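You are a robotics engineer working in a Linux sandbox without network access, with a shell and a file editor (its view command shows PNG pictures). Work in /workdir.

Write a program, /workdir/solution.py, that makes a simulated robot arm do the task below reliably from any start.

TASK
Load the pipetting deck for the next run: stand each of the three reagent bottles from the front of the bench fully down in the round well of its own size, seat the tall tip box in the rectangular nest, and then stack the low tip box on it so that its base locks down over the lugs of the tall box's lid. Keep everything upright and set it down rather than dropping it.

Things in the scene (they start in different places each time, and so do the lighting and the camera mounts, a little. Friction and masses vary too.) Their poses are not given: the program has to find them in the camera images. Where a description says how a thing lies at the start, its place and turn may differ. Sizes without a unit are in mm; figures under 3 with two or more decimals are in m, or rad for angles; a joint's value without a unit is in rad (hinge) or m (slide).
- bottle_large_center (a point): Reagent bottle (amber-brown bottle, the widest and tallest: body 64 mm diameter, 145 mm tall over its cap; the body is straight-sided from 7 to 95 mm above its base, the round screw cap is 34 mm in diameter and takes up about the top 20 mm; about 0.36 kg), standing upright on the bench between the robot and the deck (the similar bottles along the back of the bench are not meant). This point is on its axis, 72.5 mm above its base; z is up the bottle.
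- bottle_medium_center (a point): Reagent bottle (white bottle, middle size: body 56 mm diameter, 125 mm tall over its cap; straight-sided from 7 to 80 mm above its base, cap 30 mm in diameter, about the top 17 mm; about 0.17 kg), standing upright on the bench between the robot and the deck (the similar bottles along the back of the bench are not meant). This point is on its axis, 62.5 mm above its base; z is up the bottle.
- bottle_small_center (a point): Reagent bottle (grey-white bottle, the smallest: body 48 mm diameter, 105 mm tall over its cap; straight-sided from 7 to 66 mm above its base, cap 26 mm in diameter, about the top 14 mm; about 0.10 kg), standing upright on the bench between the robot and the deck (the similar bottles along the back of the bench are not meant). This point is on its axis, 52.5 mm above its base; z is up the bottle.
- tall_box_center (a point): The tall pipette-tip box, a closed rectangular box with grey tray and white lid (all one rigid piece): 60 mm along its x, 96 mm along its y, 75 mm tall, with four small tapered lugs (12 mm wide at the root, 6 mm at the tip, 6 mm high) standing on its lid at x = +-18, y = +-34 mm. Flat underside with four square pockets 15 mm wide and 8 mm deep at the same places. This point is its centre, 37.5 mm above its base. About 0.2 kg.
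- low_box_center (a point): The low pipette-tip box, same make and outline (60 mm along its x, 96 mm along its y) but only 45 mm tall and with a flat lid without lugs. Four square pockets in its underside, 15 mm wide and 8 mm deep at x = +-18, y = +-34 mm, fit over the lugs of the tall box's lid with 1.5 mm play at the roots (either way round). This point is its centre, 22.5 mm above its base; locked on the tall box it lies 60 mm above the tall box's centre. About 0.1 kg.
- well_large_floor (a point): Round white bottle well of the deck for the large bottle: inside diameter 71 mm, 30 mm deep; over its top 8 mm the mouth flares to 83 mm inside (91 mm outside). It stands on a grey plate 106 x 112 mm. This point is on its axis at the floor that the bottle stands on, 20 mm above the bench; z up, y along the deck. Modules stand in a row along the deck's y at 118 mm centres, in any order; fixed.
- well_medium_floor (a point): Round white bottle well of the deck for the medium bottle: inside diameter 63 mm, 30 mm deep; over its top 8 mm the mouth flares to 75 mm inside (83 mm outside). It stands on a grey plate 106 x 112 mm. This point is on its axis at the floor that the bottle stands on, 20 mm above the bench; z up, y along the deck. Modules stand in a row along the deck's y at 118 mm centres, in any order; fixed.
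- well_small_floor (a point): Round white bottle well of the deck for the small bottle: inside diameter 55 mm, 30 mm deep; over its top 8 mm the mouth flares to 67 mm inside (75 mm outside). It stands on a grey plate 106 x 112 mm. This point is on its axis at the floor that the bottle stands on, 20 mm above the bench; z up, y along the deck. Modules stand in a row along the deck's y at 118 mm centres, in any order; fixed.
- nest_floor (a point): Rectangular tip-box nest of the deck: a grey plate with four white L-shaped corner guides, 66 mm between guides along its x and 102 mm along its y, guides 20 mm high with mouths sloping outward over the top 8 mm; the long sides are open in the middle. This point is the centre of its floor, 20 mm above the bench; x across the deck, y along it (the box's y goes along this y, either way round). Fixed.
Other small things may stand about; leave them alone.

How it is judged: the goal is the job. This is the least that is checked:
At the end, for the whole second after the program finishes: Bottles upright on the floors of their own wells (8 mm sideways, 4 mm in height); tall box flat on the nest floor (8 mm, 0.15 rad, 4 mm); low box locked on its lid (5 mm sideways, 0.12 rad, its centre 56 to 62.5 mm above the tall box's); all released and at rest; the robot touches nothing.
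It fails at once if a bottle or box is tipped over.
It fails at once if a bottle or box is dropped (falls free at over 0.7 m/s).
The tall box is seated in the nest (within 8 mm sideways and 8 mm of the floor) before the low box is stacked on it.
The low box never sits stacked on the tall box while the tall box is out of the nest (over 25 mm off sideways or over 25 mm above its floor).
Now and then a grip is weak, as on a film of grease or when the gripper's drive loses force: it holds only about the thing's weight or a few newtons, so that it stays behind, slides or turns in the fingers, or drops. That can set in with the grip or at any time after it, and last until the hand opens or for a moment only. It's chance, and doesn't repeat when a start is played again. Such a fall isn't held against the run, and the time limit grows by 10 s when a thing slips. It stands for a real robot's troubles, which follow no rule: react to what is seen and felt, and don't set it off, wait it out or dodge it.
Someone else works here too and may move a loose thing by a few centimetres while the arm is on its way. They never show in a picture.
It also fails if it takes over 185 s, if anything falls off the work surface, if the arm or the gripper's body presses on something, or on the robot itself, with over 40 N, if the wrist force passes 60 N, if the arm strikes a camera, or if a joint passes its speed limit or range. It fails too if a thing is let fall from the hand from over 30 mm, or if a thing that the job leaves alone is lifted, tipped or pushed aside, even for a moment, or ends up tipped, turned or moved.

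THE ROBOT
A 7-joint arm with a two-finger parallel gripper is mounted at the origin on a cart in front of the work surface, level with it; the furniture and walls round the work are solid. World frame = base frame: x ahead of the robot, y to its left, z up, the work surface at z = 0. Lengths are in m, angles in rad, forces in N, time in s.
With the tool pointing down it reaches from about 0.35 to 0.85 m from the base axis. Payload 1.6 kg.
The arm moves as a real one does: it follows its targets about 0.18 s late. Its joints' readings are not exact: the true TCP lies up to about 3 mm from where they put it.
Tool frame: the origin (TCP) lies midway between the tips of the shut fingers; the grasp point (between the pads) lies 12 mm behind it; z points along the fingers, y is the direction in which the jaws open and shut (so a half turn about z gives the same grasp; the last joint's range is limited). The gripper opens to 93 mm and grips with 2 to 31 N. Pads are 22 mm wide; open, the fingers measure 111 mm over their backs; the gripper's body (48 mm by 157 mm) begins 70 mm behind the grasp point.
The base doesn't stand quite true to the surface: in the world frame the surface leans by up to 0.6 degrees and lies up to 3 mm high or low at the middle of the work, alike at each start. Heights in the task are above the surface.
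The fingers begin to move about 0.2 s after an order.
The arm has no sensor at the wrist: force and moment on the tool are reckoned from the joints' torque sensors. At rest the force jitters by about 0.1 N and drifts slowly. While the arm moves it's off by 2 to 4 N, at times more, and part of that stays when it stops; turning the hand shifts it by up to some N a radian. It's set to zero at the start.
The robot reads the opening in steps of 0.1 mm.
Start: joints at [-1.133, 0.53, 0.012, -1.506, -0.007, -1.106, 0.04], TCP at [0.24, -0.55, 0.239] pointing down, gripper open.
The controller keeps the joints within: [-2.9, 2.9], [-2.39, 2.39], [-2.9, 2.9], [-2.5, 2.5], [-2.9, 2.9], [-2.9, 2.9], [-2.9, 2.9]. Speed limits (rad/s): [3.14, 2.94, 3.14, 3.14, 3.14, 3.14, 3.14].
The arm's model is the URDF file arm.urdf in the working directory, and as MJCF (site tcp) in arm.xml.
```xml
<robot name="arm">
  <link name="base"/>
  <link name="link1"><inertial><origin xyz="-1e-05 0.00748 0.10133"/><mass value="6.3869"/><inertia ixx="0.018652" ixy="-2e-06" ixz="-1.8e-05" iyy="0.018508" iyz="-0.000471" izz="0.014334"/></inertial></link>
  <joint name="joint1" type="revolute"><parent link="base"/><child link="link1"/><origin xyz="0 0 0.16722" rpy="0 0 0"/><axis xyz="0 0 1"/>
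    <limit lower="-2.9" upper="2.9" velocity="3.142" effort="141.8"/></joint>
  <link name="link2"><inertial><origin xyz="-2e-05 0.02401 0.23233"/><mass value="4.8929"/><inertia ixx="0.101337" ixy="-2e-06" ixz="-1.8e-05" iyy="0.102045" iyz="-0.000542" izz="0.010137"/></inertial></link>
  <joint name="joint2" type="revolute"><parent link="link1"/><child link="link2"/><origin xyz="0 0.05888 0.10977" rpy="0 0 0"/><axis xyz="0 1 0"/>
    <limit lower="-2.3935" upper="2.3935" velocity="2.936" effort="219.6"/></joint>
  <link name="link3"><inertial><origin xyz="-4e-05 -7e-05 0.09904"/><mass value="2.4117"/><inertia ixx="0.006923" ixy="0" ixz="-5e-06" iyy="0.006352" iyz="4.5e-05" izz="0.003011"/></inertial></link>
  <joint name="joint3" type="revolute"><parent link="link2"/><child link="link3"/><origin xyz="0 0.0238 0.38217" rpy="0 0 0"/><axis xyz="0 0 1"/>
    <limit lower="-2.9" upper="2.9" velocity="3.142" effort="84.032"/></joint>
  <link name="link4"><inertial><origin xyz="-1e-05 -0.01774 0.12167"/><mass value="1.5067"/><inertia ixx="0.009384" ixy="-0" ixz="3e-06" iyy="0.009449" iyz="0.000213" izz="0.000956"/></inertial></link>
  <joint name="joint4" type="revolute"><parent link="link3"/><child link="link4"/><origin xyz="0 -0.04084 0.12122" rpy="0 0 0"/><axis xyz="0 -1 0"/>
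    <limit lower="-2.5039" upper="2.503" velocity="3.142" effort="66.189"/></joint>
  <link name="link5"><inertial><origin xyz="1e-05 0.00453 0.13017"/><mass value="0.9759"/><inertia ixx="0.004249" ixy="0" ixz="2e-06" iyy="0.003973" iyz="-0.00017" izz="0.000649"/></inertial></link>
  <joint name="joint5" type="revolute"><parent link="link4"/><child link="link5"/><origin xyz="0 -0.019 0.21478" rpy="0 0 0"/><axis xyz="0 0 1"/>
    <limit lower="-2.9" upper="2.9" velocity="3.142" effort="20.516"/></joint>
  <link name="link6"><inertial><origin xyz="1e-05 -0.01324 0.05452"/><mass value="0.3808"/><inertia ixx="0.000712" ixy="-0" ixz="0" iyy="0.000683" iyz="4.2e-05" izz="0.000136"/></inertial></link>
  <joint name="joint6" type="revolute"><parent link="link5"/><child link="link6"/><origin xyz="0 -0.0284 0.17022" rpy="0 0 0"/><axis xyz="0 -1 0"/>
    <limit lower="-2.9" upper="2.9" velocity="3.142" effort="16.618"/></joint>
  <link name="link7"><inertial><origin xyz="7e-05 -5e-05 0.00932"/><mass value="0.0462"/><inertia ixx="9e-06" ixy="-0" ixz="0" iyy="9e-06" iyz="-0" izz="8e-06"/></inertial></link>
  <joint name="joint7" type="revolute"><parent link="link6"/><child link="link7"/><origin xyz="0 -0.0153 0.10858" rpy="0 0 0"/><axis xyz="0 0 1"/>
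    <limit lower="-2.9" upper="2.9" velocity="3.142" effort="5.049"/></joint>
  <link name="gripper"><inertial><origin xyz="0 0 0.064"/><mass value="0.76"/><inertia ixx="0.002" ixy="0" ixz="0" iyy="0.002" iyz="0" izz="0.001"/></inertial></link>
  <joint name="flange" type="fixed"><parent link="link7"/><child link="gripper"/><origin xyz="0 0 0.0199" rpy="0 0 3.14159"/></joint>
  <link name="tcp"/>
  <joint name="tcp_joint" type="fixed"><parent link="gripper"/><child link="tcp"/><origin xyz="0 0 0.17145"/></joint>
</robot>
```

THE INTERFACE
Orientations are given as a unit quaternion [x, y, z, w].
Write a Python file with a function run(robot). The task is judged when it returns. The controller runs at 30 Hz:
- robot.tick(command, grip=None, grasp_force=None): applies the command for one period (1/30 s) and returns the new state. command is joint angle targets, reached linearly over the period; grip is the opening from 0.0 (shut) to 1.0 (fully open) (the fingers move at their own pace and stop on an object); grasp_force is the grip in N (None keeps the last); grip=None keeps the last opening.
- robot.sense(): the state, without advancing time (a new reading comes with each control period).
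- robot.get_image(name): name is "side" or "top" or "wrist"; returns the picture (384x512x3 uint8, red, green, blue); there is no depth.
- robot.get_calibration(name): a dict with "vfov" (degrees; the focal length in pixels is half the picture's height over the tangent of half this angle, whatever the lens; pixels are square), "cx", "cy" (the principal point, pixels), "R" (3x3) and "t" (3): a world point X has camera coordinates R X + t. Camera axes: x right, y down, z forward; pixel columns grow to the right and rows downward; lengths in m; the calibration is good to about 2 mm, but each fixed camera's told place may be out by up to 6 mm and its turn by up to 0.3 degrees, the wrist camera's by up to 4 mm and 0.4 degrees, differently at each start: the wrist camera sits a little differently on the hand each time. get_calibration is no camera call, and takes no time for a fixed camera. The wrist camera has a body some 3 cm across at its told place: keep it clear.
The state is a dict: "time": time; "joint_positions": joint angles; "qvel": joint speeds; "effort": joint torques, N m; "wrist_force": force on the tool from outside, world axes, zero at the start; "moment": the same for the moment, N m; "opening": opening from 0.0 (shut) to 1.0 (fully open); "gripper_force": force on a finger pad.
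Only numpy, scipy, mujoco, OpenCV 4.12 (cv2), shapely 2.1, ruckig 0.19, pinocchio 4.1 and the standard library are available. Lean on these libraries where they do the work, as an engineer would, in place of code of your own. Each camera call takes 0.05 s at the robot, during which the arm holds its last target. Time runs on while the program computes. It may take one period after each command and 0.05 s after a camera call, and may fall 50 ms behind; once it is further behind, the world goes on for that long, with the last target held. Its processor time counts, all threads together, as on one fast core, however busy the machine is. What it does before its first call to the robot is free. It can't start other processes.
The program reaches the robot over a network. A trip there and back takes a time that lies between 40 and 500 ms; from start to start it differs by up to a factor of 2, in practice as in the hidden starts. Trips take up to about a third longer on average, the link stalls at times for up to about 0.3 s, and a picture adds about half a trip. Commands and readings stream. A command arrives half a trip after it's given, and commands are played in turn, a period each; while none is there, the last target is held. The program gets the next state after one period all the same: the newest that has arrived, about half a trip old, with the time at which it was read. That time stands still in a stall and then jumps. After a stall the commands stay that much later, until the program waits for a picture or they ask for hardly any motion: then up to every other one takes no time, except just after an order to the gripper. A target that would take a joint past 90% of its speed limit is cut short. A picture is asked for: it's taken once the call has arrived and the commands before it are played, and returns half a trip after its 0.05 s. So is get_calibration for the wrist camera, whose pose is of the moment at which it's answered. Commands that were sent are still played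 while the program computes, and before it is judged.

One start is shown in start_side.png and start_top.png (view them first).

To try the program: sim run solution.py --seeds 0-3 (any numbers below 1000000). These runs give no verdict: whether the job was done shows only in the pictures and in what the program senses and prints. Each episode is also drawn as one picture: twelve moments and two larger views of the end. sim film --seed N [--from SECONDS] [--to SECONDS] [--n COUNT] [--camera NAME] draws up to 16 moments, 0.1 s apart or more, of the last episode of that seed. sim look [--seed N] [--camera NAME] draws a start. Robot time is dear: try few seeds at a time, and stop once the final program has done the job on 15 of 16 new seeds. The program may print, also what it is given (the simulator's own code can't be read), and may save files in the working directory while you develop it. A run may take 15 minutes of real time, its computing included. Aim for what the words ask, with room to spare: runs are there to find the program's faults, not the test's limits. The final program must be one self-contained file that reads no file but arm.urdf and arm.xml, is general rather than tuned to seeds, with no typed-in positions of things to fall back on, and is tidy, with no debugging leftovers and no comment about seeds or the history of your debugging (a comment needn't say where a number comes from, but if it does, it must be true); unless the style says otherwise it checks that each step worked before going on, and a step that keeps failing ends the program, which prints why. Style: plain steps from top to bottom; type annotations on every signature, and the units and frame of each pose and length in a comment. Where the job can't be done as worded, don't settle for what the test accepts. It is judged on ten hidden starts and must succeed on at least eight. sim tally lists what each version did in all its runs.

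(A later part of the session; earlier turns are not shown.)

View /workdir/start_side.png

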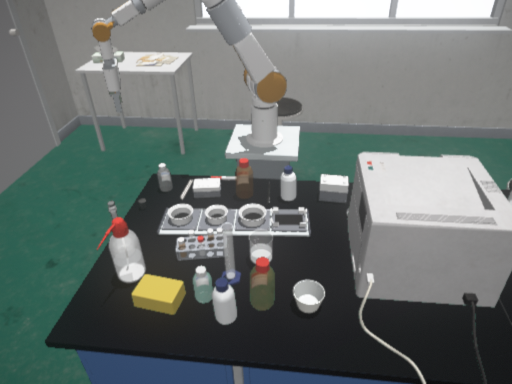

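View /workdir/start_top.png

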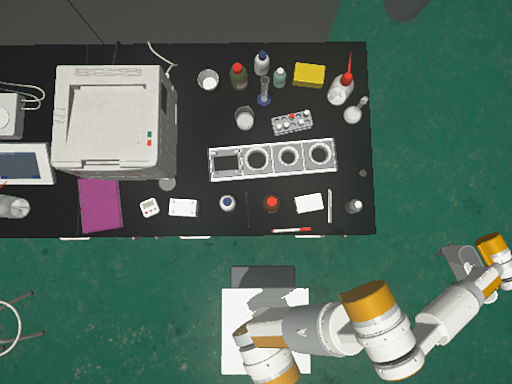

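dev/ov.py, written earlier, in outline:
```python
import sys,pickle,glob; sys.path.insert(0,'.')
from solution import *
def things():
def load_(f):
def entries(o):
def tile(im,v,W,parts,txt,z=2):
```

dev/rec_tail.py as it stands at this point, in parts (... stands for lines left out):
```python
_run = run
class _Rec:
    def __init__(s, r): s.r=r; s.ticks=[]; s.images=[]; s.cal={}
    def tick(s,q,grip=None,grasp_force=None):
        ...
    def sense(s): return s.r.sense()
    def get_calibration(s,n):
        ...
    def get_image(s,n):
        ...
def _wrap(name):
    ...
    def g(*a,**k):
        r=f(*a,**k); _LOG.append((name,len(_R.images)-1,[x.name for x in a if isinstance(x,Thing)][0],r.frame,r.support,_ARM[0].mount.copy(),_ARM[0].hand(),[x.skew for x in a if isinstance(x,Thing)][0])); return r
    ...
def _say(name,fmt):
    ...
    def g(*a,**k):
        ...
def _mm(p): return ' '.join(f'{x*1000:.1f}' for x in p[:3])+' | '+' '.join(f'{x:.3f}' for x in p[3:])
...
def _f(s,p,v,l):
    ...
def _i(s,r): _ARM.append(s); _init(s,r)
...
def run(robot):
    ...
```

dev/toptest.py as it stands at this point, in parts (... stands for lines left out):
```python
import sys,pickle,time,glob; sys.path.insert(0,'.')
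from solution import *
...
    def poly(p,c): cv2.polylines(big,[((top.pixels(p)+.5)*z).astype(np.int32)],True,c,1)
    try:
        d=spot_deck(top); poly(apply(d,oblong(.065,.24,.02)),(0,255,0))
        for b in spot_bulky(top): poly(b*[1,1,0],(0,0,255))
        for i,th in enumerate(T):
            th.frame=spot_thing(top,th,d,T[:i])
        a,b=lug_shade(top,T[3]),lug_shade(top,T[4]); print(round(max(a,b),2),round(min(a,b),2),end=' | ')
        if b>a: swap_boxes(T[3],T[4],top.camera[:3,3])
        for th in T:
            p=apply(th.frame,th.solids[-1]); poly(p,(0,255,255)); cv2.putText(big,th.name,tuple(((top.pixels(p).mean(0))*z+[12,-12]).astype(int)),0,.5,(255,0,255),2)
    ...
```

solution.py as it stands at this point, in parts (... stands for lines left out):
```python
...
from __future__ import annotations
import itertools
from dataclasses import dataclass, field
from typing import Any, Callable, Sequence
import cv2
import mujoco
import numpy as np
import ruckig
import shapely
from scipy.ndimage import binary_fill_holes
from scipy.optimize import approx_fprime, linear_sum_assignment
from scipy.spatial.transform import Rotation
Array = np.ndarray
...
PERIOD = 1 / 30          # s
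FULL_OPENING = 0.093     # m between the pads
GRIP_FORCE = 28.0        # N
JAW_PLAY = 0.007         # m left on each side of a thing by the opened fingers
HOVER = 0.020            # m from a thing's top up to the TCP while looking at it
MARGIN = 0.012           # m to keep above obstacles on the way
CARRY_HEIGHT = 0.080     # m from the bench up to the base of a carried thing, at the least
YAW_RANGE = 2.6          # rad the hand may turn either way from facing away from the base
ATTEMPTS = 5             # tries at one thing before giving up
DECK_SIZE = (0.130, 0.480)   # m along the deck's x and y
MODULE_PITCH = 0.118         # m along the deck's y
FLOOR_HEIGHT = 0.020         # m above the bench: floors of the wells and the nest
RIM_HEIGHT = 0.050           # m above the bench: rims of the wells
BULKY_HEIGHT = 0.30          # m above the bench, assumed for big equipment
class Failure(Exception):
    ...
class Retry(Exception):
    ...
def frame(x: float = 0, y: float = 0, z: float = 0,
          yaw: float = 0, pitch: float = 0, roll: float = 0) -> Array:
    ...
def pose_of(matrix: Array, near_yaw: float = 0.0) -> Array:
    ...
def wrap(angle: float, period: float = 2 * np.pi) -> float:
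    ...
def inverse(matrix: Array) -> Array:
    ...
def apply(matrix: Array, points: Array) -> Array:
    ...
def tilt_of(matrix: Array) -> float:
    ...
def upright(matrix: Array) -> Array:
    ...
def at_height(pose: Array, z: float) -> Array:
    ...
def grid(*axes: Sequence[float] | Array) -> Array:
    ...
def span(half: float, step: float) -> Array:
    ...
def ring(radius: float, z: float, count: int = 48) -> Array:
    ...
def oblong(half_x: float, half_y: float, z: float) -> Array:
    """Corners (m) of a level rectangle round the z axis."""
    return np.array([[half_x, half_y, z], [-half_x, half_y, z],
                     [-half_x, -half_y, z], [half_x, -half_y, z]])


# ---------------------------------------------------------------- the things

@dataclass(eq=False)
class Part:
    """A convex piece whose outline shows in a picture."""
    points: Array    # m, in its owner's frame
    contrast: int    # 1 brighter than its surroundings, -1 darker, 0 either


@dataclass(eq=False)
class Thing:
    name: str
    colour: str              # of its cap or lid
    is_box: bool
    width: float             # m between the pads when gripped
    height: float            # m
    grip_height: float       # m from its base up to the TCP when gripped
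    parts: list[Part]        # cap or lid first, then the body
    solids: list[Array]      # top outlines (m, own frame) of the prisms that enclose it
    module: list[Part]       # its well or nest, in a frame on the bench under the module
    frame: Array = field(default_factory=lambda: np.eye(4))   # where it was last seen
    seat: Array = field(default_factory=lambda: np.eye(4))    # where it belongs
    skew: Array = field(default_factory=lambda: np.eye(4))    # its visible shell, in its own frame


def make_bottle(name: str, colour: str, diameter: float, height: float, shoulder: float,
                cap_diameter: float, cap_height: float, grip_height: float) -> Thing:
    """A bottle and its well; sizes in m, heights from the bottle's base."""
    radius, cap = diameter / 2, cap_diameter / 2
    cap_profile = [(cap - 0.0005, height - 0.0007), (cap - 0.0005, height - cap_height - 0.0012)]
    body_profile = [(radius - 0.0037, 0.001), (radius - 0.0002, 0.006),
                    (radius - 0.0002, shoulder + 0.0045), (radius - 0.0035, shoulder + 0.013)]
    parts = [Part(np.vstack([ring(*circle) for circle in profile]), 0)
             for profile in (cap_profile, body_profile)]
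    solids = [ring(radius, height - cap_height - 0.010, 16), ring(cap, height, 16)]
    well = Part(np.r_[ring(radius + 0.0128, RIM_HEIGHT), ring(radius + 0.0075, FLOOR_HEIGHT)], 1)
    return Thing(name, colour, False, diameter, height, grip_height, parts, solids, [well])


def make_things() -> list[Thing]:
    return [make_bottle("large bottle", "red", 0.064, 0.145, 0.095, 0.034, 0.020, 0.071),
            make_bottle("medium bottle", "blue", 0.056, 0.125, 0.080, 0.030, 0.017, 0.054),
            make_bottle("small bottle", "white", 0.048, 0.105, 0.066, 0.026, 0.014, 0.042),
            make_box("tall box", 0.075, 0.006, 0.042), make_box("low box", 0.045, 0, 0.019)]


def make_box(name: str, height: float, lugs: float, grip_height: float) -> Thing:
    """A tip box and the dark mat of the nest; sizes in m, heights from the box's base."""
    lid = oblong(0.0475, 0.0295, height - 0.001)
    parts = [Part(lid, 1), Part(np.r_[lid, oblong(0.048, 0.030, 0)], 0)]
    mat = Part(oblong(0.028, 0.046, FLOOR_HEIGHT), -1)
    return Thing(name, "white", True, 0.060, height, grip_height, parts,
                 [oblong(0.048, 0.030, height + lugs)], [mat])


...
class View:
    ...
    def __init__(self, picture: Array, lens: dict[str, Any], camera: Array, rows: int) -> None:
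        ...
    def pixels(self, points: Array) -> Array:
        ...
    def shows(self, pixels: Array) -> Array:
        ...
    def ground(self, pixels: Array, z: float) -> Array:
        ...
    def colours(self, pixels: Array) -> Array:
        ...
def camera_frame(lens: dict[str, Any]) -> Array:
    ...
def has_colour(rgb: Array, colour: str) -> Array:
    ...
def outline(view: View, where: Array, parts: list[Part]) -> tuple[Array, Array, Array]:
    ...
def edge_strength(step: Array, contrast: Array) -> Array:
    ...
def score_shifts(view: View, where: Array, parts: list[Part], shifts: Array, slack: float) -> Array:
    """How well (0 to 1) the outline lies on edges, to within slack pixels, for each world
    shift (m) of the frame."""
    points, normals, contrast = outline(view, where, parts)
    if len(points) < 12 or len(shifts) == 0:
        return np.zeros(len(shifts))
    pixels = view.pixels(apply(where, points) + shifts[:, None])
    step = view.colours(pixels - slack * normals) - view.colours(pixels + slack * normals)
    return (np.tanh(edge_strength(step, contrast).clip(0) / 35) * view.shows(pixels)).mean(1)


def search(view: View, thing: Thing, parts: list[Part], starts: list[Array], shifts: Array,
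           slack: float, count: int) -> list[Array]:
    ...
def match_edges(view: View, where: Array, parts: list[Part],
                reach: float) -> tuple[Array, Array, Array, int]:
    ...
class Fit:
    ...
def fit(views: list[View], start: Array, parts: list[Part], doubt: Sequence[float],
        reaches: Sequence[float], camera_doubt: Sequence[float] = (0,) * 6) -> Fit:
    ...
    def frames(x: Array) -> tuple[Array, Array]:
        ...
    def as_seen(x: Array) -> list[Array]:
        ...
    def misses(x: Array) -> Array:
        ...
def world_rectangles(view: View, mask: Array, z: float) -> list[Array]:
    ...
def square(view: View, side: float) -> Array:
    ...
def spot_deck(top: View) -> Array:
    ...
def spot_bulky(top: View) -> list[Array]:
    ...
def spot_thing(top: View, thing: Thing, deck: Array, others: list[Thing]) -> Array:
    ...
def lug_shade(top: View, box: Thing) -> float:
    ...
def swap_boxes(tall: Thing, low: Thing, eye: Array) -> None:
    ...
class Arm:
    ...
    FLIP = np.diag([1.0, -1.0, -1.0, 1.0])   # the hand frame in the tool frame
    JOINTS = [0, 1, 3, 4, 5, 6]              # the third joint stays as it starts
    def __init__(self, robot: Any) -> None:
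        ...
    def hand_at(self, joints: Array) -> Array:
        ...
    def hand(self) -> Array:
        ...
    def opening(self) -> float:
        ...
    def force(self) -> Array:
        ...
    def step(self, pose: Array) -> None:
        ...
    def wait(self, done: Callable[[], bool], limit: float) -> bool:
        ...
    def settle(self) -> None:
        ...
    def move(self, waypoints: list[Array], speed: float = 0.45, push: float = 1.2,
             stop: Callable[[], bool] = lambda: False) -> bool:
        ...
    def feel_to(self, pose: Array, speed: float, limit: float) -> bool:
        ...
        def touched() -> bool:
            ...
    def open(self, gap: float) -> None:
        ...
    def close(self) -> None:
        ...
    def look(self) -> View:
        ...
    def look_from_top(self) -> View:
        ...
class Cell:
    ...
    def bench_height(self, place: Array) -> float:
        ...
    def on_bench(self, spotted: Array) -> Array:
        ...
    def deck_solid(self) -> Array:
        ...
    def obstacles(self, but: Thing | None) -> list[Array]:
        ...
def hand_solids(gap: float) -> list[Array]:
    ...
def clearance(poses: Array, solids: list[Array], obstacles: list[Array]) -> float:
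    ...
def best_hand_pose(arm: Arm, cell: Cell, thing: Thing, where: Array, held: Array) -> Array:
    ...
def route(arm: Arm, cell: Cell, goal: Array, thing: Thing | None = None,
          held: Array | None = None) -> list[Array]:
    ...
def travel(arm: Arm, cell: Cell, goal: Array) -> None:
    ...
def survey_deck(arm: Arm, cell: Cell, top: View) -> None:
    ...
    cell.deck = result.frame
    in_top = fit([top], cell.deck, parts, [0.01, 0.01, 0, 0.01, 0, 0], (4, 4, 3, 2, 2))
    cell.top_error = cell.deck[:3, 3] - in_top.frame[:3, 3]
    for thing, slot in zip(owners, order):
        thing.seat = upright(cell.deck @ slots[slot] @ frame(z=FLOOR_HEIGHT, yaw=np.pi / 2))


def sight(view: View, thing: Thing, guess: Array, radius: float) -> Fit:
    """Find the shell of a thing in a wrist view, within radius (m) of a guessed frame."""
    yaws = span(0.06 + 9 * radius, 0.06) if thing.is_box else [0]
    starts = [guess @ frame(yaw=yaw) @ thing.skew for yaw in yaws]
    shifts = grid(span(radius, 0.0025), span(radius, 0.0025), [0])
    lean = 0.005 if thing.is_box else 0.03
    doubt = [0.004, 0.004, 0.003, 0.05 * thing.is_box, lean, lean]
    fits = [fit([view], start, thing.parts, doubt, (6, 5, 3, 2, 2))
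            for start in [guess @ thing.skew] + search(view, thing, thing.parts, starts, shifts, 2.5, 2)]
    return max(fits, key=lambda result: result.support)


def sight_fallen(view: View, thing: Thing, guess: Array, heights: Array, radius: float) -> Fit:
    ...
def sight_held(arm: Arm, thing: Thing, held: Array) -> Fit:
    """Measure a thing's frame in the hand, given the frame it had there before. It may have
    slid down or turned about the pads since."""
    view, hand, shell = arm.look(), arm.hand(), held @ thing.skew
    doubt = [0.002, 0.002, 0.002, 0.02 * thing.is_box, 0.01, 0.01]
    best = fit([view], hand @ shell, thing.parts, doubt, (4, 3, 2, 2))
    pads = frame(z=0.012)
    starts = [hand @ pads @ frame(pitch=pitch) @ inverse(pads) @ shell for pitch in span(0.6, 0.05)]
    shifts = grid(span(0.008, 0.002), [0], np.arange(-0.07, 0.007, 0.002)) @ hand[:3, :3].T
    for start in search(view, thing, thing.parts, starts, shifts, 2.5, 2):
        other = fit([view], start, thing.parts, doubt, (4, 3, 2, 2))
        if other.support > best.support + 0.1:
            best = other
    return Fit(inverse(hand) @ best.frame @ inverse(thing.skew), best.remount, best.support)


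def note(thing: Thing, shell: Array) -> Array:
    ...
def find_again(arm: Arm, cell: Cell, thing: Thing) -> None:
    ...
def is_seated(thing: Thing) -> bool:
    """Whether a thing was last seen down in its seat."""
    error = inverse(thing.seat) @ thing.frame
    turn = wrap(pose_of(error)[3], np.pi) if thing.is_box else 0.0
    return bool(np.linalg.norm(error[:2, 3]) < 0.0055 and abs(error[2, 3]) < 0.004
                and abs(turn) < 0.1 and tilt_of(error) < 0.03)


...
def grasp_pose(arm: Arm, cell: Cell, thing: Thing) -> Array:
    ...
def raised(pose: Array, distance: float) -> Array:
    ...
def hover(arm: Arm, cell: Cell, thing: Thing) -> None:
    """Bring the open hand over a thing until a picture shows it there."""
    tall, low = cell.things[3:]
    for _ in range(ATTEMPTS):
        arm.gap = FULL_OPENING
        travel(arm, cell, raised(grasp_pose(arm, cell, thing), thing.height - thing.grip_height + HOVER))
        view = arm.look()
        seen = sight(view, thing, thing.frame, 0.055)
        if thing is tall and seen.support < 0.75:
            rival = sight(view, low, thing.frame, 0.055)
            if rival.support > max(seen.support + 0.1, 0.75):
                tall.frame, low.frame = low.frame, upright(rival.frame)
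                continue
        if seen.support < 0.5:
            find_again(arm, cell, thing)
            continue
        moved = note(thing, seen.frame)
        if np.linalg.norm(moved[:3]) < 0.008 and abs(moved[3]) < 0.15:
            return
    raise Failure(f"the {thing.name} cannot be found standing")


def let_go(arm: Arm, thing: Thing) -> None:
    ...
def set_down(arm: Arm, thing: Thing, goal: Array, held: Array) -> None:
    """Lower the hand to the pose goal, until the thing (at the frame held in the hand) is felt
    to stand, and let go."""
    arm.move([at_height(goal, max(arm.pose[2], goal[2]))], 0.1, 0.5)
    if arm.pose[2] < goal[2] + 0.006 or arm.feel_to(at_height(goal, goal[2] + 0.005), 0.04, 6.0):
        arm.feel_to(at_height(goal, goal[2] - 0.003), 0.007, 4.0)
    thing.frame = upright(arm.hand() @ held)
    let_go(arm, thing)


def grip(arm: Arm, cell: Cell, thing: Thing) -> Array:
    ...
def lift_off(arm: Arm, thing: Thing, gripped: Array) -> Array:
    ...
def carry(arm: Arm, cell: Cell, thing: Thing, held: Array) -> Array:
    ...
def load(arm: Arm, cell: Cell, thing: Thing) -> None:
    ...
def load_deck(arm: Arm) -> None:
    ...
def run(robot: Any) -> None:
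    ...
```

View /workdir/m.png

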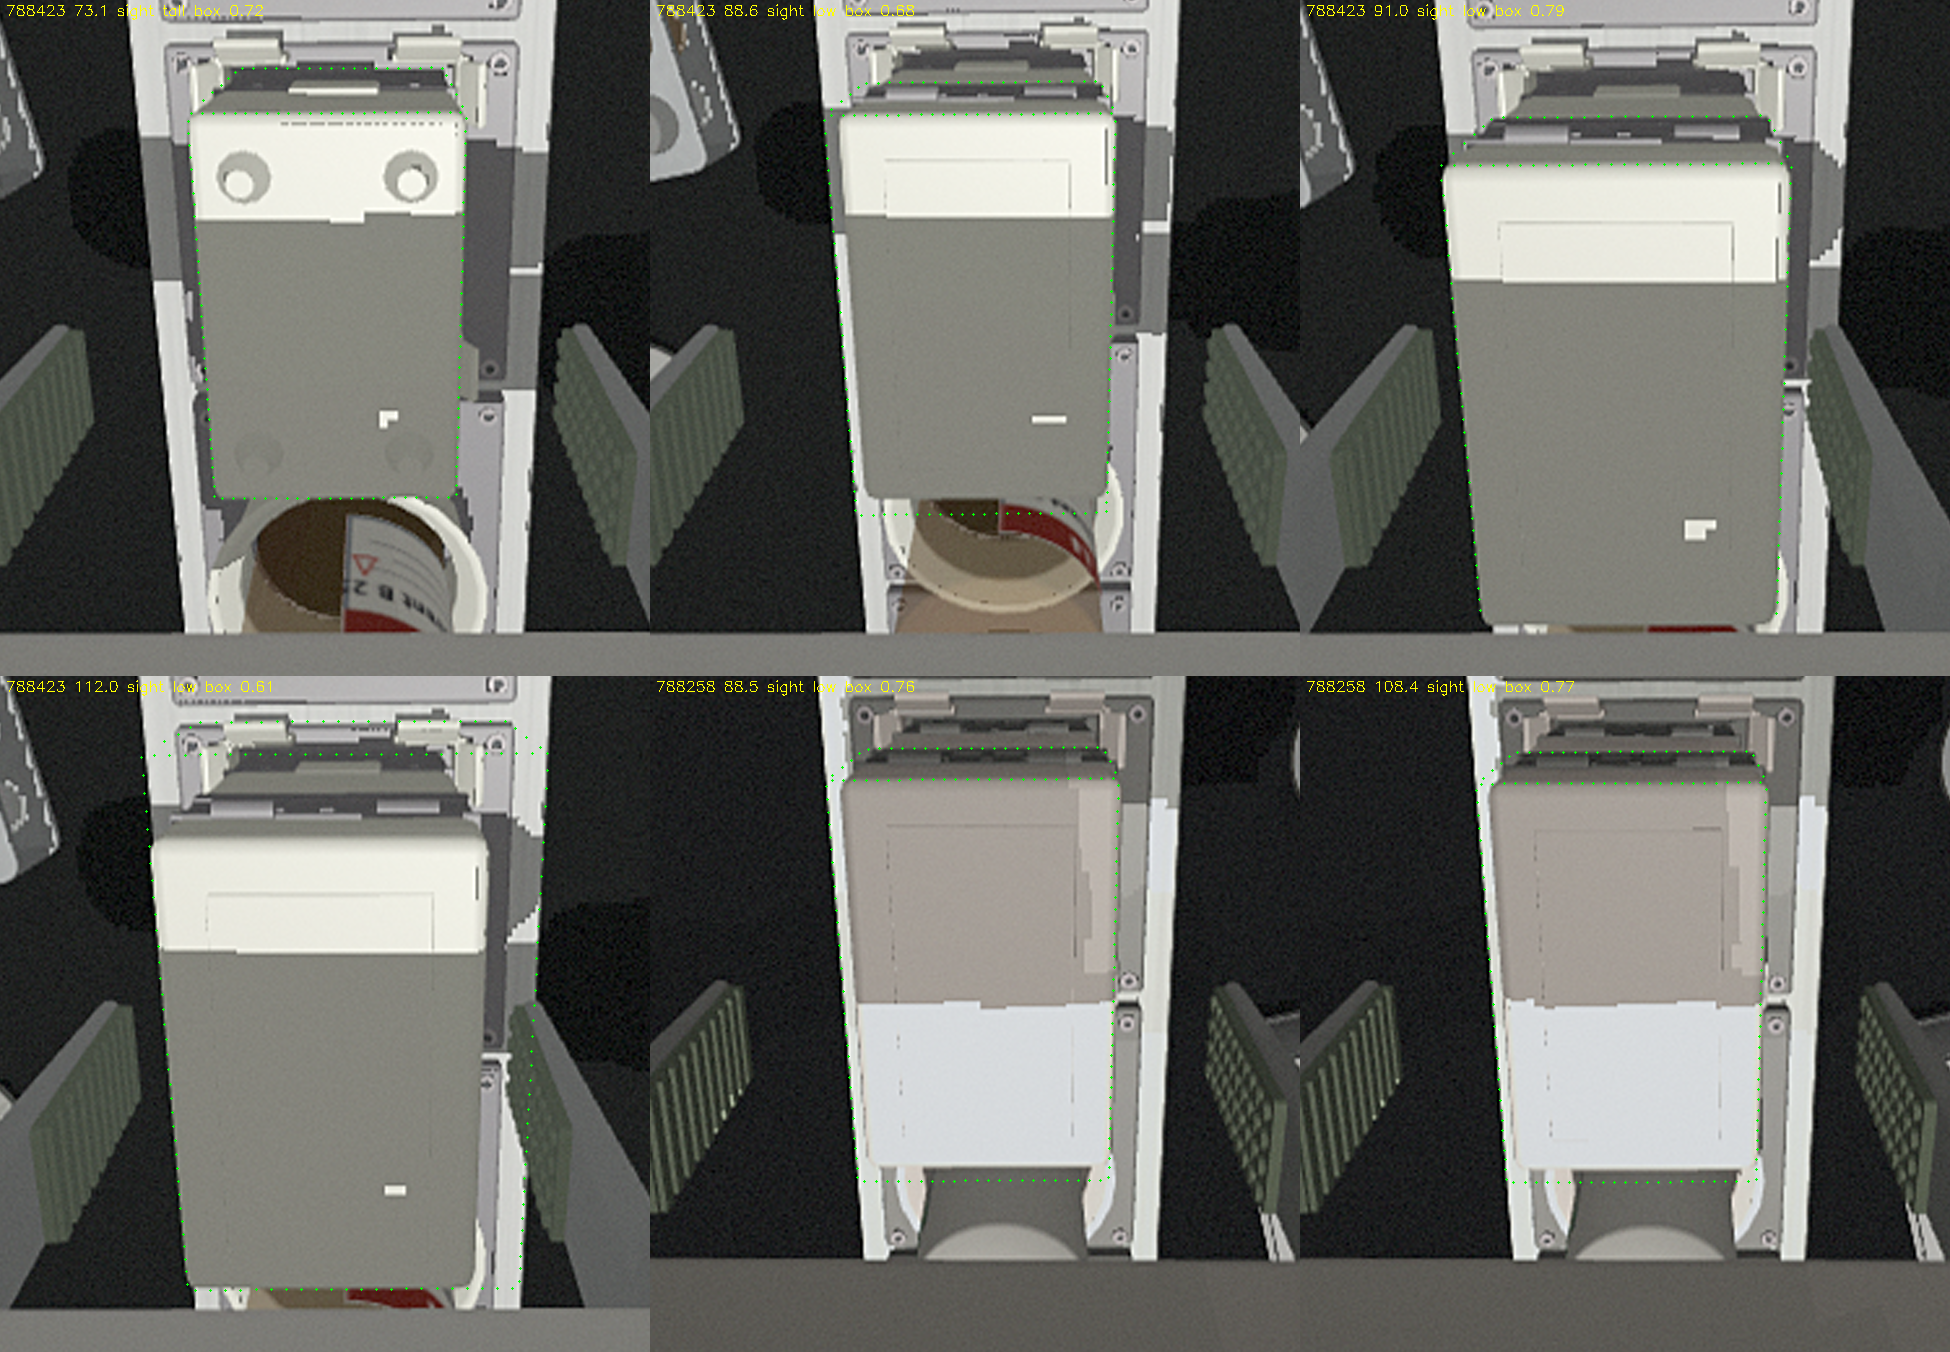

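```bash
cd /workdir; python - <<'E'
s=open('solution.py').read()
s=s.replace("parts = [Part(lid, 1), Part(","parts = [Part(lid, 0), Part(")
s=s.replace('''    fits = [fit([view], start, thing.parts, doubt, (6, 5, 3, 2, 2))
            for start in [guess @ thing.skew] + search(view, thing, thing.parts, starts, shifts, 2.5, 2)]
    return max(fits, key=lambda result: result.support)
''','''    fits = [fit([view], start, thing.parts, doubt, reaches)
            for start in [guess @ thing.skew] + search(view, thing, thing.parts, starts, shifts, 2.5, 2)
            for reaches in ((2, 2, 2), (6, 4, 2, 2))]
    return max(fits, key=lambda result: result.support - 10 * abs(result.frame[2, 3] - guess[2, 3]))
''')
s=s.replace("best = fit([view], hand @ shell, thing.parts, doubt, (4, 3, 2, 2))","best = fit([view], hand @ shell, thing.parts, doubt, (2, 2, 2))")
s=s.replace("goal[2] - 0.003","goal[2] - 0.004")
open('solution.py','w').write(s)
s=open('dev/rec_tail.py').read()
s=s.replace("[x.skew for x in a if isinstance(x,Thing)][0]))","[x.skew for x in a if isinstance(x,Thing)][0],[x.copy() for x in a if isinstance(x,np.ndarray)][0]))")
open('dev/rec_tail.py','w').write(s)
E
cat > dev/reg.py <<'E'
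import sys,time; sys.path.insert(0,'dev')
from ov import *
rng=np.random.default_rng(0)
for f in sorted(glob.glob('data/r_*'))[2:]:
    o=load_(f); print(f)
    for k,i,n,W,s,v,h in entries(o):
        t=o['images'][i][2]['time']
        if k!='sight' or 'box' not in n or W[2,3]<.012 or t>109: continue
        th=TH[n]; out=[]
        z0=(0 if n=='tall box' else .075)
        if n=='tall box': zt=W[2,3]
        G=upright(W); G[2,3]=zt+z0
        if n=='low box': G[:2,3]=last[:2,3]
        else: last=G
        for _ in range(4):
            r=sight(v,th,frame(*rng.normal(0,.001,3))@G,.055); out.append((pose_of(inverse(G)@r.frame)[:3]*1000).round(1).tolist()+[round(r.support,2)])
        print(f'{t:.1f}',n,*out)
E
OMP_NUM_THREADS=1 python dev/reg.py
```

```text
data/r_1799223516564.pkl
86.8 tall box [0.0, -0.0, 0.0, 0.91] [-0.1, 0.0, -0.0, 0.93] [-0.0, -0.0, -0.1, 0.93] [-0.0, 0.0, -0.0, 0.93]
100.7 low box [0.1, -0.1, 0.0, 0.97] [0.1, -0.1, 0.1, 0.97] [0.1, -0.1, 0.1, 0.97] [0.1, -0.1, 0.1, 0.97]
data/r_1799223517837.pkl
73.1 tall box [0.2, -0.0, 0.5, 0.94] [1.0, 0.5, 5.5, 0.74] [1.0, 0.5, 5.5, 0.74] [0.2, -0.0, 0.6, 0.93]
87.3 low box [0.2, 0.2, 0.2, 0.94] [0.2, 0.2, 0.2, 0.95] [0.2, 0.2, 0.2, 0.95] [0.2, 0.2, 0.2, 0.93]
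data/r_1799223788258.pkl
72.9 tall box [0.2, 0.2, 0.7, 0.91] [0.2, 0.2, 0.7, 0.9] [0.1, 0.2, 0.7, 0.91] [0.1, 0.2, 0.7, 0.91]
88.5 low box [-0.0, 0.1, 1.1, 0.94] [-0.0, 0.1, 1.1, 0.94] [-0.0, 0.1, 1.1, 0.94] [1.0, 0.9, 7.9, 0.78]
91.1 low box [-0.2, -0.1, 0.3, 0.79] [-0.2, -0.1, 0.3, 0.79] [-0.2, -0.1, 0.3, 0.79] [-0.2, -0.1, 0.3, 0.79]
98.3 low box [-1.1, 1.4, 0.7, 0.93] [-1.0, 1.4, 0.8, 0.93] [-0.4, 1.9, 5.6, 0.82] [-1.0, 1.4, 0.8, 0.93]
100.7 low box [-1.2, 1.3, 0.3, 0.94] [-1.2, 1.3, 0.3, 0.94] [-1.2, 1.3, 0.3, 0.94] [-1.2, 1.3, 0.4, 0.94]
108.4 low box [0.9, 1.0, 7.4, 0.8] [-0.1, 0.3, 1.1, 0.94] [-0.1, 0.3, 1.2, 0.94] [-0.1, 0.3, 1.2, 0.94]
data/r_1799223788359.pkl
80.5 tall box [0.0, 0.0, 0.0, 0.86] [-0.0, 0.0, -0.1, 0.86] [0.0, 0.0, 0.0, 0.86] [0.0, -0.0, 0.0, 0.86]
102.5 low box [-0.4, -0.1, -0.1, 0.98] [-0.4, -0.1, -0.1, 0.98] [-0.4, -0.1, -0.1, 0.98] [-0.4, -0.1, -0.2, 0.98]
data/r_1799223788423.pkl
73.1 tall box [0.1, -0.0, 0.2, 0.78] [0.2, -0.1, 0.2, 0.77] [0.0, -0.1, 0.1, 0.8] [0.1, -0.1, 0.1, 0.79]
73.1 low box [36.5, -8.2, 2.0, 0.67] [19.1, -8.2, 2.0, 0.79] [15.5, -3.2, 1.2, 0.74] [0.2, -3.2, 1.3, 0.73]
88.6 low box [-0.5, 0.1, 0.1, 0.89] [-14.3, 0.2, 0.5, 0.68] [-0.5, 0.1, 0.0, 0.89] [-0.5, 0.1, 0.1, 0.89]
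91.0 low box [-0.2, 0.0, 0.0, 0.95] [-0.1, 0.0, 0.0, 0.95] [-0.1, 0.0, 0.0, 0.95] [-0.1, 0.0, 0.0, 0.95]
98.7 low box [-0.4, 0.2, 0.1, 0.89] [-0.4, 0.3, 0.1, 0.89] [-0.4, 0.3, 0.1, 0.89] [-0.5, 0.3, 0.2, 0.89]
101.2 low box [-0.0, 0.1, 0.0, 0.94] [-0.0, 0.1, 0.0, 0.94] [-0.0, 0.1, -0.0, 0.94] [-0.0, 0.1, 0.0, 0.94]
108.6 low box [-0.5, 0.3, 0.1, 0.89] [-0.5, 0.3, 0.1, 0.89] [-0.6, 0.3, 0.2, 0.89] [-0.6, 0.3, 0.2, 0.89]
data/r_1799223788870.pkl
87.7 tall box [0.1, -0.1, 0.2, 0.88] [0.2, -0.1, 0.3, 0.89] [0.1, -0.1, 0.2, 0.87] [0.1, -0.1, 0.2, 0.89]
103.1 low box [0.1, 0.1, 0.0, 0.95] [0.1, 0.1, -0.0, 0.95] [0.1, 0.1, 0.0, 0.93] [0.1, 0.1, -0.0, 0.95]
```

```bash
cd /workdir; python - <<'E'
s=open('solution.py').read()
s=s.replace("clip(0) / 35)","clip(0) / (14 * slack))")
s=s.replace('''    fits = [fit([view], start, thing.parts, doubt, reaches)
            for start in [guess @ thing.skew] + search(view, thing, thing.parts, starts, shifts, 2.5, 2)
            for reaches in ((2, 2, 2), (6, 4, 2, 2))]
''','''    fits = []
    for start in [guess @ thing.skew] + search(view, thing, thing.parts, starts, shifts, 2.5, 2):
        fits += [fit([view], sharpen(view, thing, start), thing.parts, doubt, (2, 2, 2)),
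                 fit([view], start, thing.parts, doubt, (6, 4, 2, 2))]
''')
s=s.replace('''def sight(view''','''def sharpen(view: View, thing: Thing, shell: Array) -> Array:
    """Shift a shell's frame by a few mm to where most of its outline lies on an edge. Unlike a
    fit, this is not drawn to a stronger edge that runs beside part of the outline."""
    shifts = grid(span(0.003, 0.0006), span(0.003, 0.0006), span(0.003, 0.0015))
    return frame(*shifts[score_shifts(view, shell, thing.parts, shifts, 1.0).argmax()]) @ shell


def sight(view''')
s=s.replace("if thing is tall and seen.support < 0.75:","if thing is tall and not tall.known and seen.support < 0.75:")
s=s.replace("        moved = note(thing, seen.frame)\n        if np","        thing.known = True\n        moved = note(thing, seen.frame)\n        if np")
s=s.replace("# its visible shell, in its own frame\n","# its visible shell, in its own frame\n    known: bool = False      # whether the wrist camera has confirmed what it is\n")
open('solution.py','w').write(s)
E
OMP_NUM_THREADS=1 python dev/reg.py; OMP_NUM_THREADS=1 python dev/toptest.py 0; cp m.png m0.png;  OMP_NUM_THREADS=1 python dev/toptest.py 24; python -c "
import cv2,numpy as np
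cv2.imwrite('m.png',cv2.resize(np.vstack([cv2.imread('m0.png'),cv2.imread('m.png')]),None,fx=.66,fy=.66,interpolation=cv2.INTER_AREA))"
```

View /workdir/m.png

```text
data/r_1799223516564.pkl
86.8 tall box [-0.1, 0.0, -0.1, 0.93] [-0.1, 0.0, -0.1, 0.93] [-0.0, -0.0, -0.0, 0.92] [-0.1, 0.0, -0.1, 0.93]
100.7 low box [0.0, -0.1, -0.0, 0.97] [0.0, -0.1, 0.0, 0.97] [0.1, -0.1, 0.1, 0.97] [0.1, -0.1, 0.1, 0.97]
data/r_1799223517837.pkl
73.1 tall box [0.2, -0.0, 0.5, 0.93] [0.2, -0.0, 0.6, 0.93] [0.2, -0.0, 0.6, 0.94] [0.2, -0.0, 0.5, 0.93]
87.3 low box [0.2, 0.2, 0.3, 0.86] [0.2, 0.2, 0.2, 0.94] [0.2, 0.2, 0.2, 0.95] [0.2, 0.2, 0.2, 0.94]
data/r_1799223788258.pkl
72.9 tall box [0.1, 0.2, 0.4, 0.91] [0.1, 0.2, 0.4, 0.91] [0.1, 0.2, 0.4, 0.91] [0.1, 0.2, 0.7, 0.91]
88.5 low box [-0.0, 0.1, 1.1, 0.94] [-0.0, 0.1, 1.1, 0.94] [-0.0, 0.1, 1.1, 0.94] [-0.0, 0.1, 1.1, 0.94]
91.1 low box [-0.2, -0.1, 0.3, 0.79] [-0.2, -0.1, 0.3, 0.79] [-0.2, -0.1, 0.3, 0.79] [-0.2, -0.1, 0.3, 0.8]
98.3 low box [-0.4, 1.9, 5.6, 0.82] [-1.0, 1.4, 0.8, 0.93] [-1.1, 1.5, 0.8, 0.78] [-0.4, 1.9, 5.5, 0.83]
100.7 low box [-1.2, 1.3, 0.3, 0.94] [-1.2, 1.3, 0.3, 0.94] [-1.2, 1.3, 0.3, 0.94] [-1.2, 1.3, 0.3, 0.94]
108.4 low box [-0.1, 0.3, 1.2, 0.94] [-0.1, 0.3, 1.1, 0.94] [-0.1, 0.3, 1.2, 0.94] [-0.1, 0.3, 1.2, 0.94]
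data/r_1799223788359.pkl
80.5 tall box [0.0, 0.0, 0.0, 0.86] [-0.0, 0.0, -0.0, 0.86] [-0.0, 0.0, -0.0, 0.86] [-0.0, 0.0, -0.0, 0.86]
102.5 low box [-0.4, -0.1, -0.1, 0.98] [-0.4, -0.1, -0.1, 0.98] [-0.4, -0.1, -0.1, 0.98] [-0.4, -0.1, -0.2, 0.97]
data/r_1799223788423.pkl
73.1 tall box [0.1, -0.0, 0.2, 0.78] [0.2, -0.1, 0.2, 0.79] [0.1, -0.1, 0.1, 0.78] [0.1, -0.0, 0.1, 0.78]
73.1 low box [18.2, -9.6, -4.3, 0.77] [19.1, -8.2, 2.0, 0.79] [18.7, -3.2, 1.2, 0.86] [18.2, -9.5, -4.3, 0.77]
88.6 low box [-0.5, 0.2, 0.1, 0.89] [-0.5, 0.1, 0.1, 0.89] [-0.5, 0.1, 0.0, 0.89] [-0.5, 0.1, 0.1, 0.89]
91.0 low box [-0.1, 0.0, 0.0, 0.95] [-0.1, 0.0, 0.0, 0.95] [-0.1, 0.0, 0.0, 0.95] [-0.1, 0.0, 0.0, 0.95]
98.7 low box [-0.4, 0.3, 0.1, 0.89] [-0.4, 0.3, 0.1, 0.89] [-0.4, 0.3, 0.1, 0.89] [-0.4, 0.3, 0.2, 0.89]
101.2 low box [-0.0, 0.1, 0.0, 0.94] [-0.0, 0.1, -0.0, 0.95] [-0.0, 0.1, -0.0, 0.94] [-0.0, 0.1, 0.0, 0.94]
108.6 low box [-0.5, 0.3, 0.1, 0.89] [-0.5, 0.3, 0.1, 0.89] [-0.5, 0.3, 0.1, 0.89] [-0.6, 0.3, 0.2, 0.89]
data/r_1799223788870.pkl
87.7 tall box [0.1, -0.0, 0.2, 0.88] [0.2, -0.1, 0.3, 0.89] [0.1, -0.0, 0.1, 0.87] [0.1, -0.1, 0.2, 0.89]
103.1 low box [0.1, 0.1, 0.0, 0.93] [0.1, 0.1, 0.0, 0.94] [0.1, 0.1, 0.0, 0.93] [0.1, 0.1, 0.0, 0.93]
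0.11 0.0 | 0.06 0.0 | 0.06 -0.0 | 0.11 0.0 | 0.05 0.0 | 0.1 0.01 | 0.08 -0.0 | 0.09 0.0 | 0.06 -0.0 | 0.08 0.01 | 0.1 0.0 | 0.09 -0.0 | 0.09 0.0 | 0.06 0.01 | 0.08 0.0 | 0.09 0.0 | 0.08 0.02 | 0.1 0.0 | 0.09 0.0 | 0.06 0.01 | 0.09 0.01 | 0.04 -0.0 | 0.09 0.0 | 0.08 0.0 | 1.2267837524414062
0.09 0.01 | 0.08 0.01 | 0.1 0.0 | 0.05 0.0 | 0.08 -0.0 | 0.11 0.0 | 0.05 -0.0 | 0.1 -0.0 | 0.12 -0.0 | 0.07 -0.0 | 0.07 0.0 | 0.04 -0.0 | 0.08 0.0 | 0.06 0.0 | 0.05 0.0 | 0.07 -0.0 | 0.14 0.0 | 0.09 -0.0 | 0.08 0.01 | 0.05 -0.0 | 0.08 0.01 | 0.08 0.01 | 0.1 -0.0 | 0.09 0.0 | 1.3142588138580322
```

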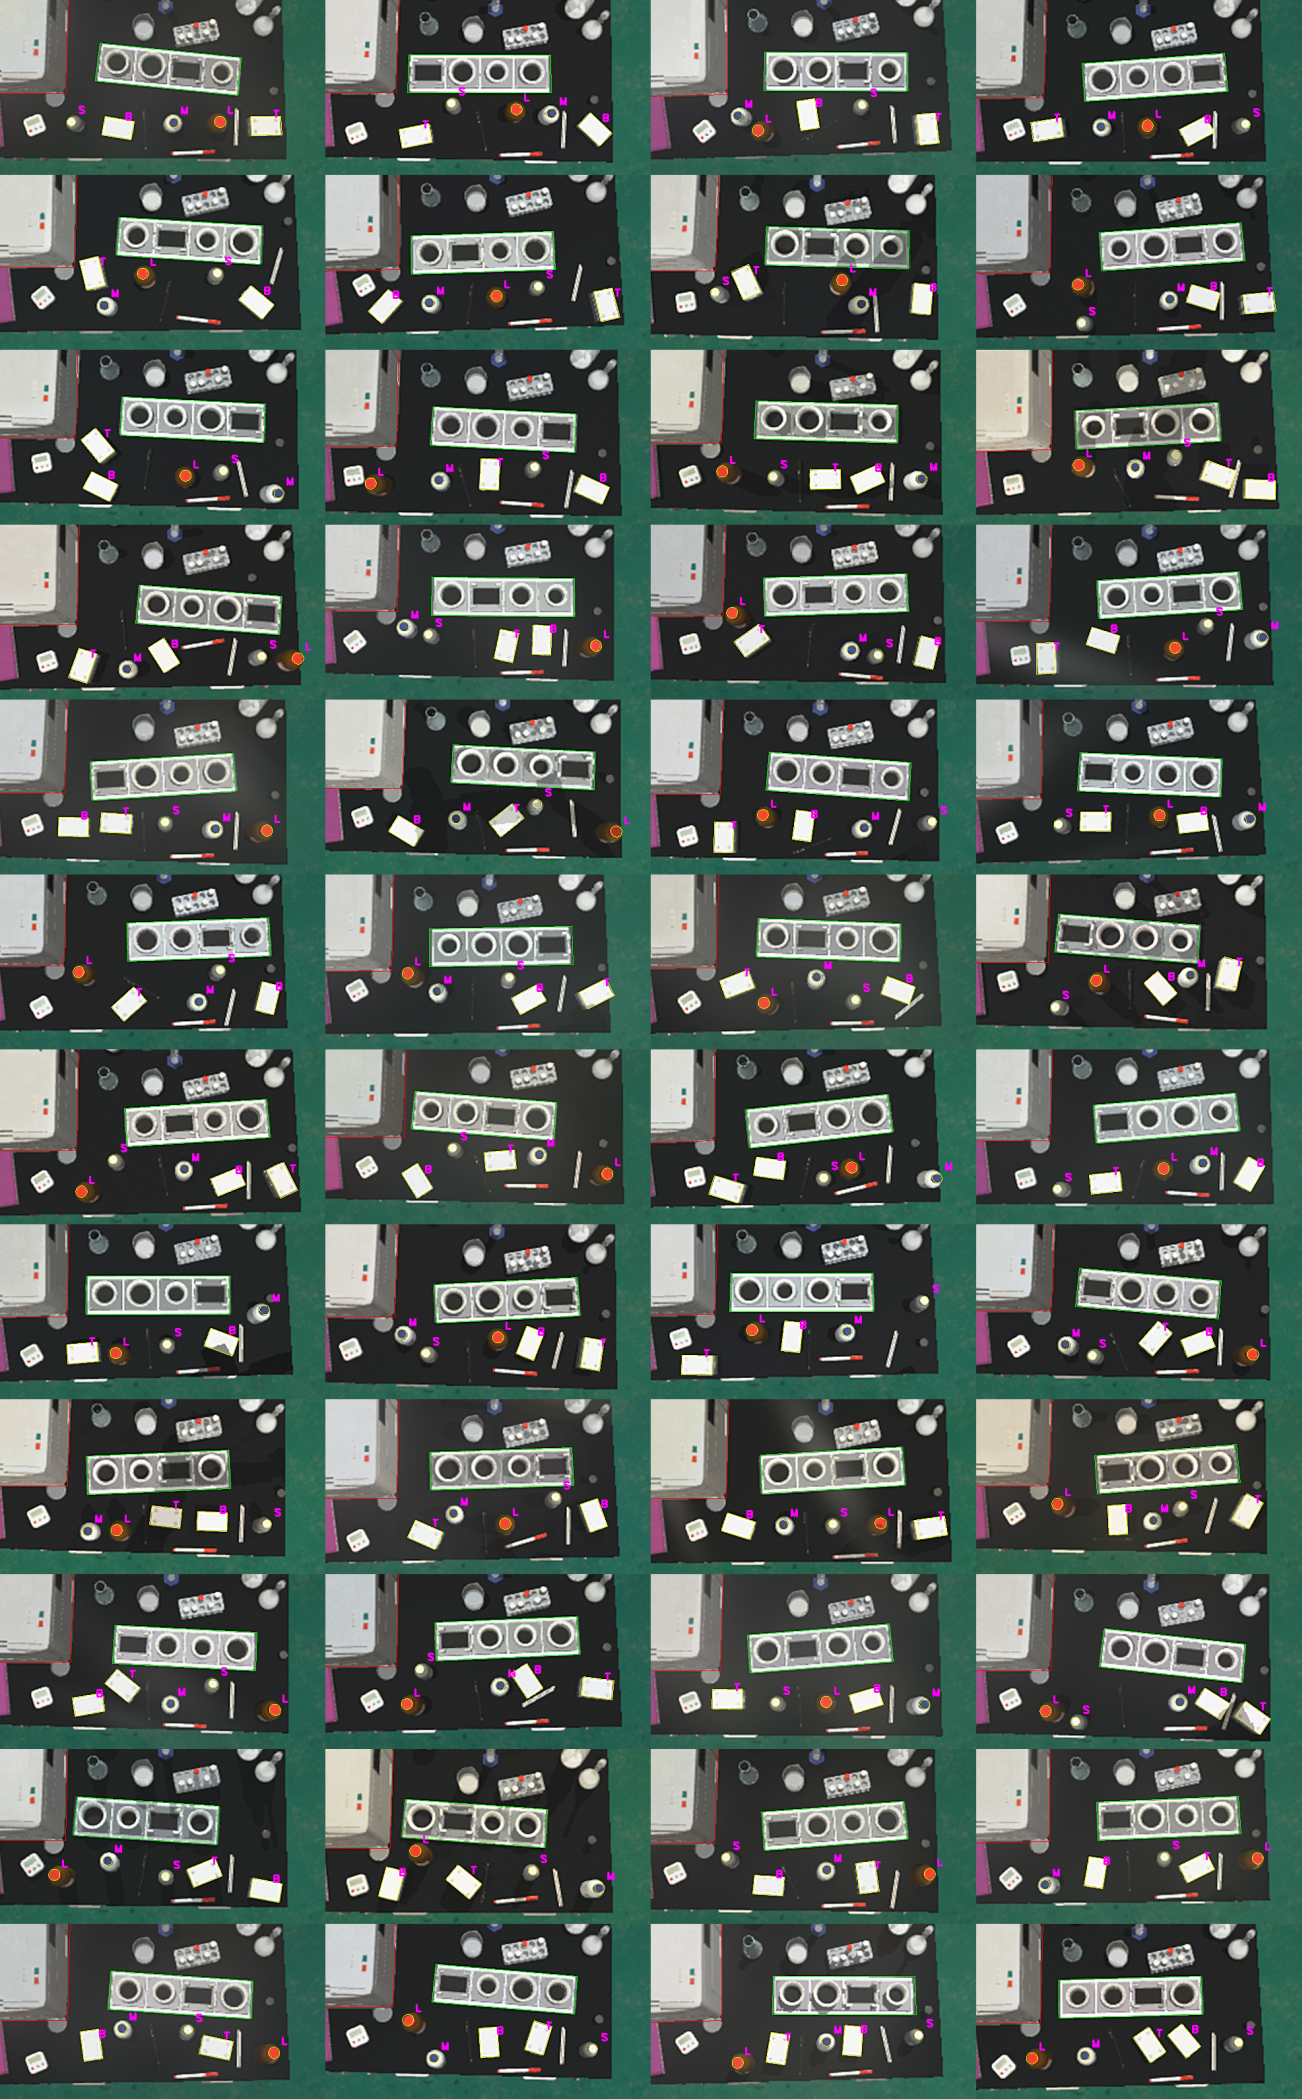

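```bash
cd /workdir; python - <<'E'
s=open('solution.py').read()
s=s.replace("sharpen(view, thing, start), thing.parts, doubt, (2, 2, 2))","sharpen(view, thing, start), thing.parts, doubt, (1.5, 1.5, 1.5))")
s=s.replace("    parts: list[Part]        # cap","    play: float              # m it can stand off centre when down in its seat\n    parts: list[Part]        # cap")
s=s.replace("height, grip_height, parts, solids, [well])","height, grip_height, 0.0035, parts, solids, [well])")
s=s.replace("def make_box(name: str, height: float, lugs: float, grip_height: float)","def make_box(name: str, height: float, lugs: float, grip_height: float, play: float)").replace("0.060, height, grip_height, parts,","0.060, height, grip_height, play, parts,")
s=s.replace('''0.006, 0.042), make_box("low box", 0.045, 0, 0.019)]''','''0.006, 0.042, 0.004),
            make_box("low box", 0.045, 0, 0.019, 0.002)]''')
s=s.replace('''np.linalg.norm(error[:2, 3]) < 0.0055 and abs(error[2, 3]) < 0.004
                and abs(turn) < 0.1 and''','''np.linalg.norm(error[:2, 3]) < thing.play + 0.0015 and abs(error[2, 3]) < 0.006
                and abs(turn) < 0.08 and''')
open('solution.py','w').write(s)
s=open('dev/toptest.py').read()
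import re
s=re.sub(r"T=\[make_bottle.*\n","T=make_things()\n",s).replace("big,th.name","big,th.name[0].upper()+th.name[-1]")
open('dev/toptest.py','w').write(s)
E
OMP_NUM_THREADS=1 python dev/reg.py | grep -v "^73.1 low" | awk '{print}' | cut -c1-130
cat > dev/grips.py <<'E'
import sys; sys.path.insert(0,'dev')
from ov import *
n=0
for f in sorted(glob.glob('data/r_*'))[int(sys.argv[1]):]:
    T=load_(f)['ticks']; t=np.array([x[2]['time'] for x in T]); g=np.array([x[1] for x in T]); gf=np.array([x[2]['gripper_force'] for x in T]); op=np.array([x[2]['opening']*93 for x in T])
    e=np.diff(np.r_[0,g==0,0].astype(int))
    for a,b in zip(np.flatnonzero(e==1),np.flatnonzero(e==-1)):
        c=a+np.argmax(gf[a:b]>1); n+=1; w=np.flatnonzero((gf[c+2:b]<25)|(np.abs(op[c+2:b]-op[c+2])>1))
        if len(w): print(f[-10:-4],f'grip {t[c]:.1f} w {op[c+2]:.0f} onset +{t[c+2+w[0]]-t[c]:.2f} last +{t[c+2+w[-1]]-t[c]:.2f} hold {t[b-1]-t[c]:.1f} min gf {gf[c+2:b].min():.1f} min op {op[c:b].min():.1f}')
print(n,'grips')
E
python dev/grips.py 1
```

```text
data/r_1799223516564.pkl
86.8 tall box [-0.3, 0.0, -0.2, 0.94] [-0.2, 0.1, -0.1, 0.94] [-0.2, 0.0, -0.1, 0.94] [-0.2, 0.1, -0.2, 0.94]
100.7 low box [0.0, -0.1, -0.1, 0.97] [0.0, -0.1, -0.0, 0.97] [0.0, -0.1, -0.0, 0.97] [0.1, -0.1, 0.1, 0.97]
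data/r_1799223517837.pkl
73.1 tall box [0.2, -0.0, 0.5, 0.93] [0.1, -0.0, 0.6, 0.93] [0.1, -0.0, 0.6, 0.93] [0.1, -0.0, 0.5, 0.93]
87.3 low box [0.2, 0.2, 0.3, 0.86] [0.1, 0.3, 0.1, 0.97] [0.2, 0.3, 0.2, 0.96] [0.2, 0.3, 0.2, 0.96]
data/r_1799223788258.pkl
72.9 tall box [0.2, 0.2, 0.7, 0.91] [0.1, 0.2, 0.6, 0.89] [0.0, 0.2, 0.3, 0.91] [0.1, 0.2, 0.7, 0.91]
88.5 low box [-0.1, 0.1, 1.1, 0.95] [-0.1, 0.1, 1.1, 0.95] [-0.0, 0.1, 1.1, 0.95] [-0.0, 0.1, 1.1, 0.95]
91.1 low box [-0.2, -0.1, 0.3, 0.79] [-0.2, -0.1, 0.3, 0.79] [-0.2, -0.1, 0.3, 0.79] [-0.2, -0.0, 0.2, 0.81]
98.3 low box [-0.4, 1.9, 5.6, 0.82] [-1.0, 1.4, 0.8, 0.93] [-1.0, 1.4, 0.8, 0.92] [-0.4, 1.9, 5.5, 0.83]
100.7 low box [-1.2, 1.3, 0.3, 0.94] [-1.2, 1.3, 0.3, 0.94] [-1.2, 1.3, 0.3, 0.94] [-1.2, 1.3, 0.3, 0.94]
108.4 low box [-0.1, 0.3, 1.1, 0.94] [-0.1, 0.3, 1.1, 0.94] [-0.1, 0.3, 1.2, 0.94] [-0.1, 0.3, 1.2, 0.94]
data/r_1799223788359.pkl
80.5 tall box [-0.1, 0.0, -0.0, 0.86] [-0.1, 0.0, -0.1, 0.87] [-0.1, 0.0, -0.1, 0.87] [-0.1, 0.0, -0.1, 0.87]
102.5 low box [-0.4, -0.1, -0.1, 0.98] [-0.4, -0.1, -0.1, 0.98] [-0.4, -0.1, -0.1, 0.98] [-0.4, -0.1, -0.1, 0.97]
data/r_1799223788423.pkl
73.1 tall box [0.3, -0.1, 0.3, 0.79] [0.2, -0.1, 0.2, 0.8] [0.2, -0.1, 0.2, 0.79] [0.2, -0.1, 0.2, 0.8]
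88.6 low box [-0.6, 0.1, 0.1, 0.89] [-0.5, 0.1, 0.1, 0.89] [-0.5, 0.1, 0.0, 0.89] [-0.5, 0.1, 0.1, 0.89]
91.0 low box [-0.1, 0.0, 0.0, 0.95] [-0.2, 0.0, 0.0, 0.95] [-0.1, 0.0, 0.0, 0.95] [-0.1, 0.0, 0.0, 0.95]
98.7 low box [-0.4, 0.3, 0.1, 0.89] [-0.5, 0.2, 0.1, 0.89] [-0.4, 0.3, 0.1, 0.89] [-0.4, 0.3, 0.2, 0.89]
101.2 low box [-0.1, 0.1, 0.0, 0.94] [-0.0, 0.1, 0.0, 0.94] [-0.0, 0.1, -0.0, 0.94] [-0.1, 0.1, 0.0, 0.94]
108.6 low box [-0.5, 0.3, 0.1, 0.89] [-0.5, 0.3, 0.1, 0.89] [-0.5, 0.3, 0.1, 0.89] [-0.6, 0.3, 0.2, 0.89]
data/r_1799223788870.pkl
87.7 tall box [0.1, -0.1, 0.2, 0.88] [0.2, -0.1, 0.3, 0.89] [0.1, -0.1, 0.2, 0.87] [0.1, -0.1, 0.2, 0.89]
103.1 low box [0.1, 0.1, -0.0, 0.94] [0.1, 0.1, -0.0, 0.95] [0.1, 0.1, 0.0, 0.94] [0.1, 0.1, -0.0, 0.95]
516564 grip 16.0 w 63 onset +1.20 last +1.80 hold 1.8 min gf 0.0 min op 0.4
516564 grip 22.1 w 62 onset +0.19 last +3.38 hold 3.4 min gf 12.1 min op 31.6
788258 grip 111.2 w 60 onset +0.20 last +0.27 hold 0.3 min gf 3.8 min op 59.8
788359 grip 49.6 w 46 onset +0.21 last +0.28 hold 0.3 min gf 13.1 min op 46.4
788359 grip 69.7 w 60 onset +0.38 last +0.69 hold 9.0 min gf 19.3 min op 59.8
788359 grip 86.9 w 60 onset +0.19 last +0.27 hold 0.3 min gf 5.8 min op 59.8
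788870 grip 45.2 w 46 onset +0.30 last +4.57 hold 4.6 min gf 12.1 min op 46.0
788870 grip 54.9 w 46 onset +0.17 last +0.27 hold 0.3 min gf 5.6 min op 45.9
47 grips
```

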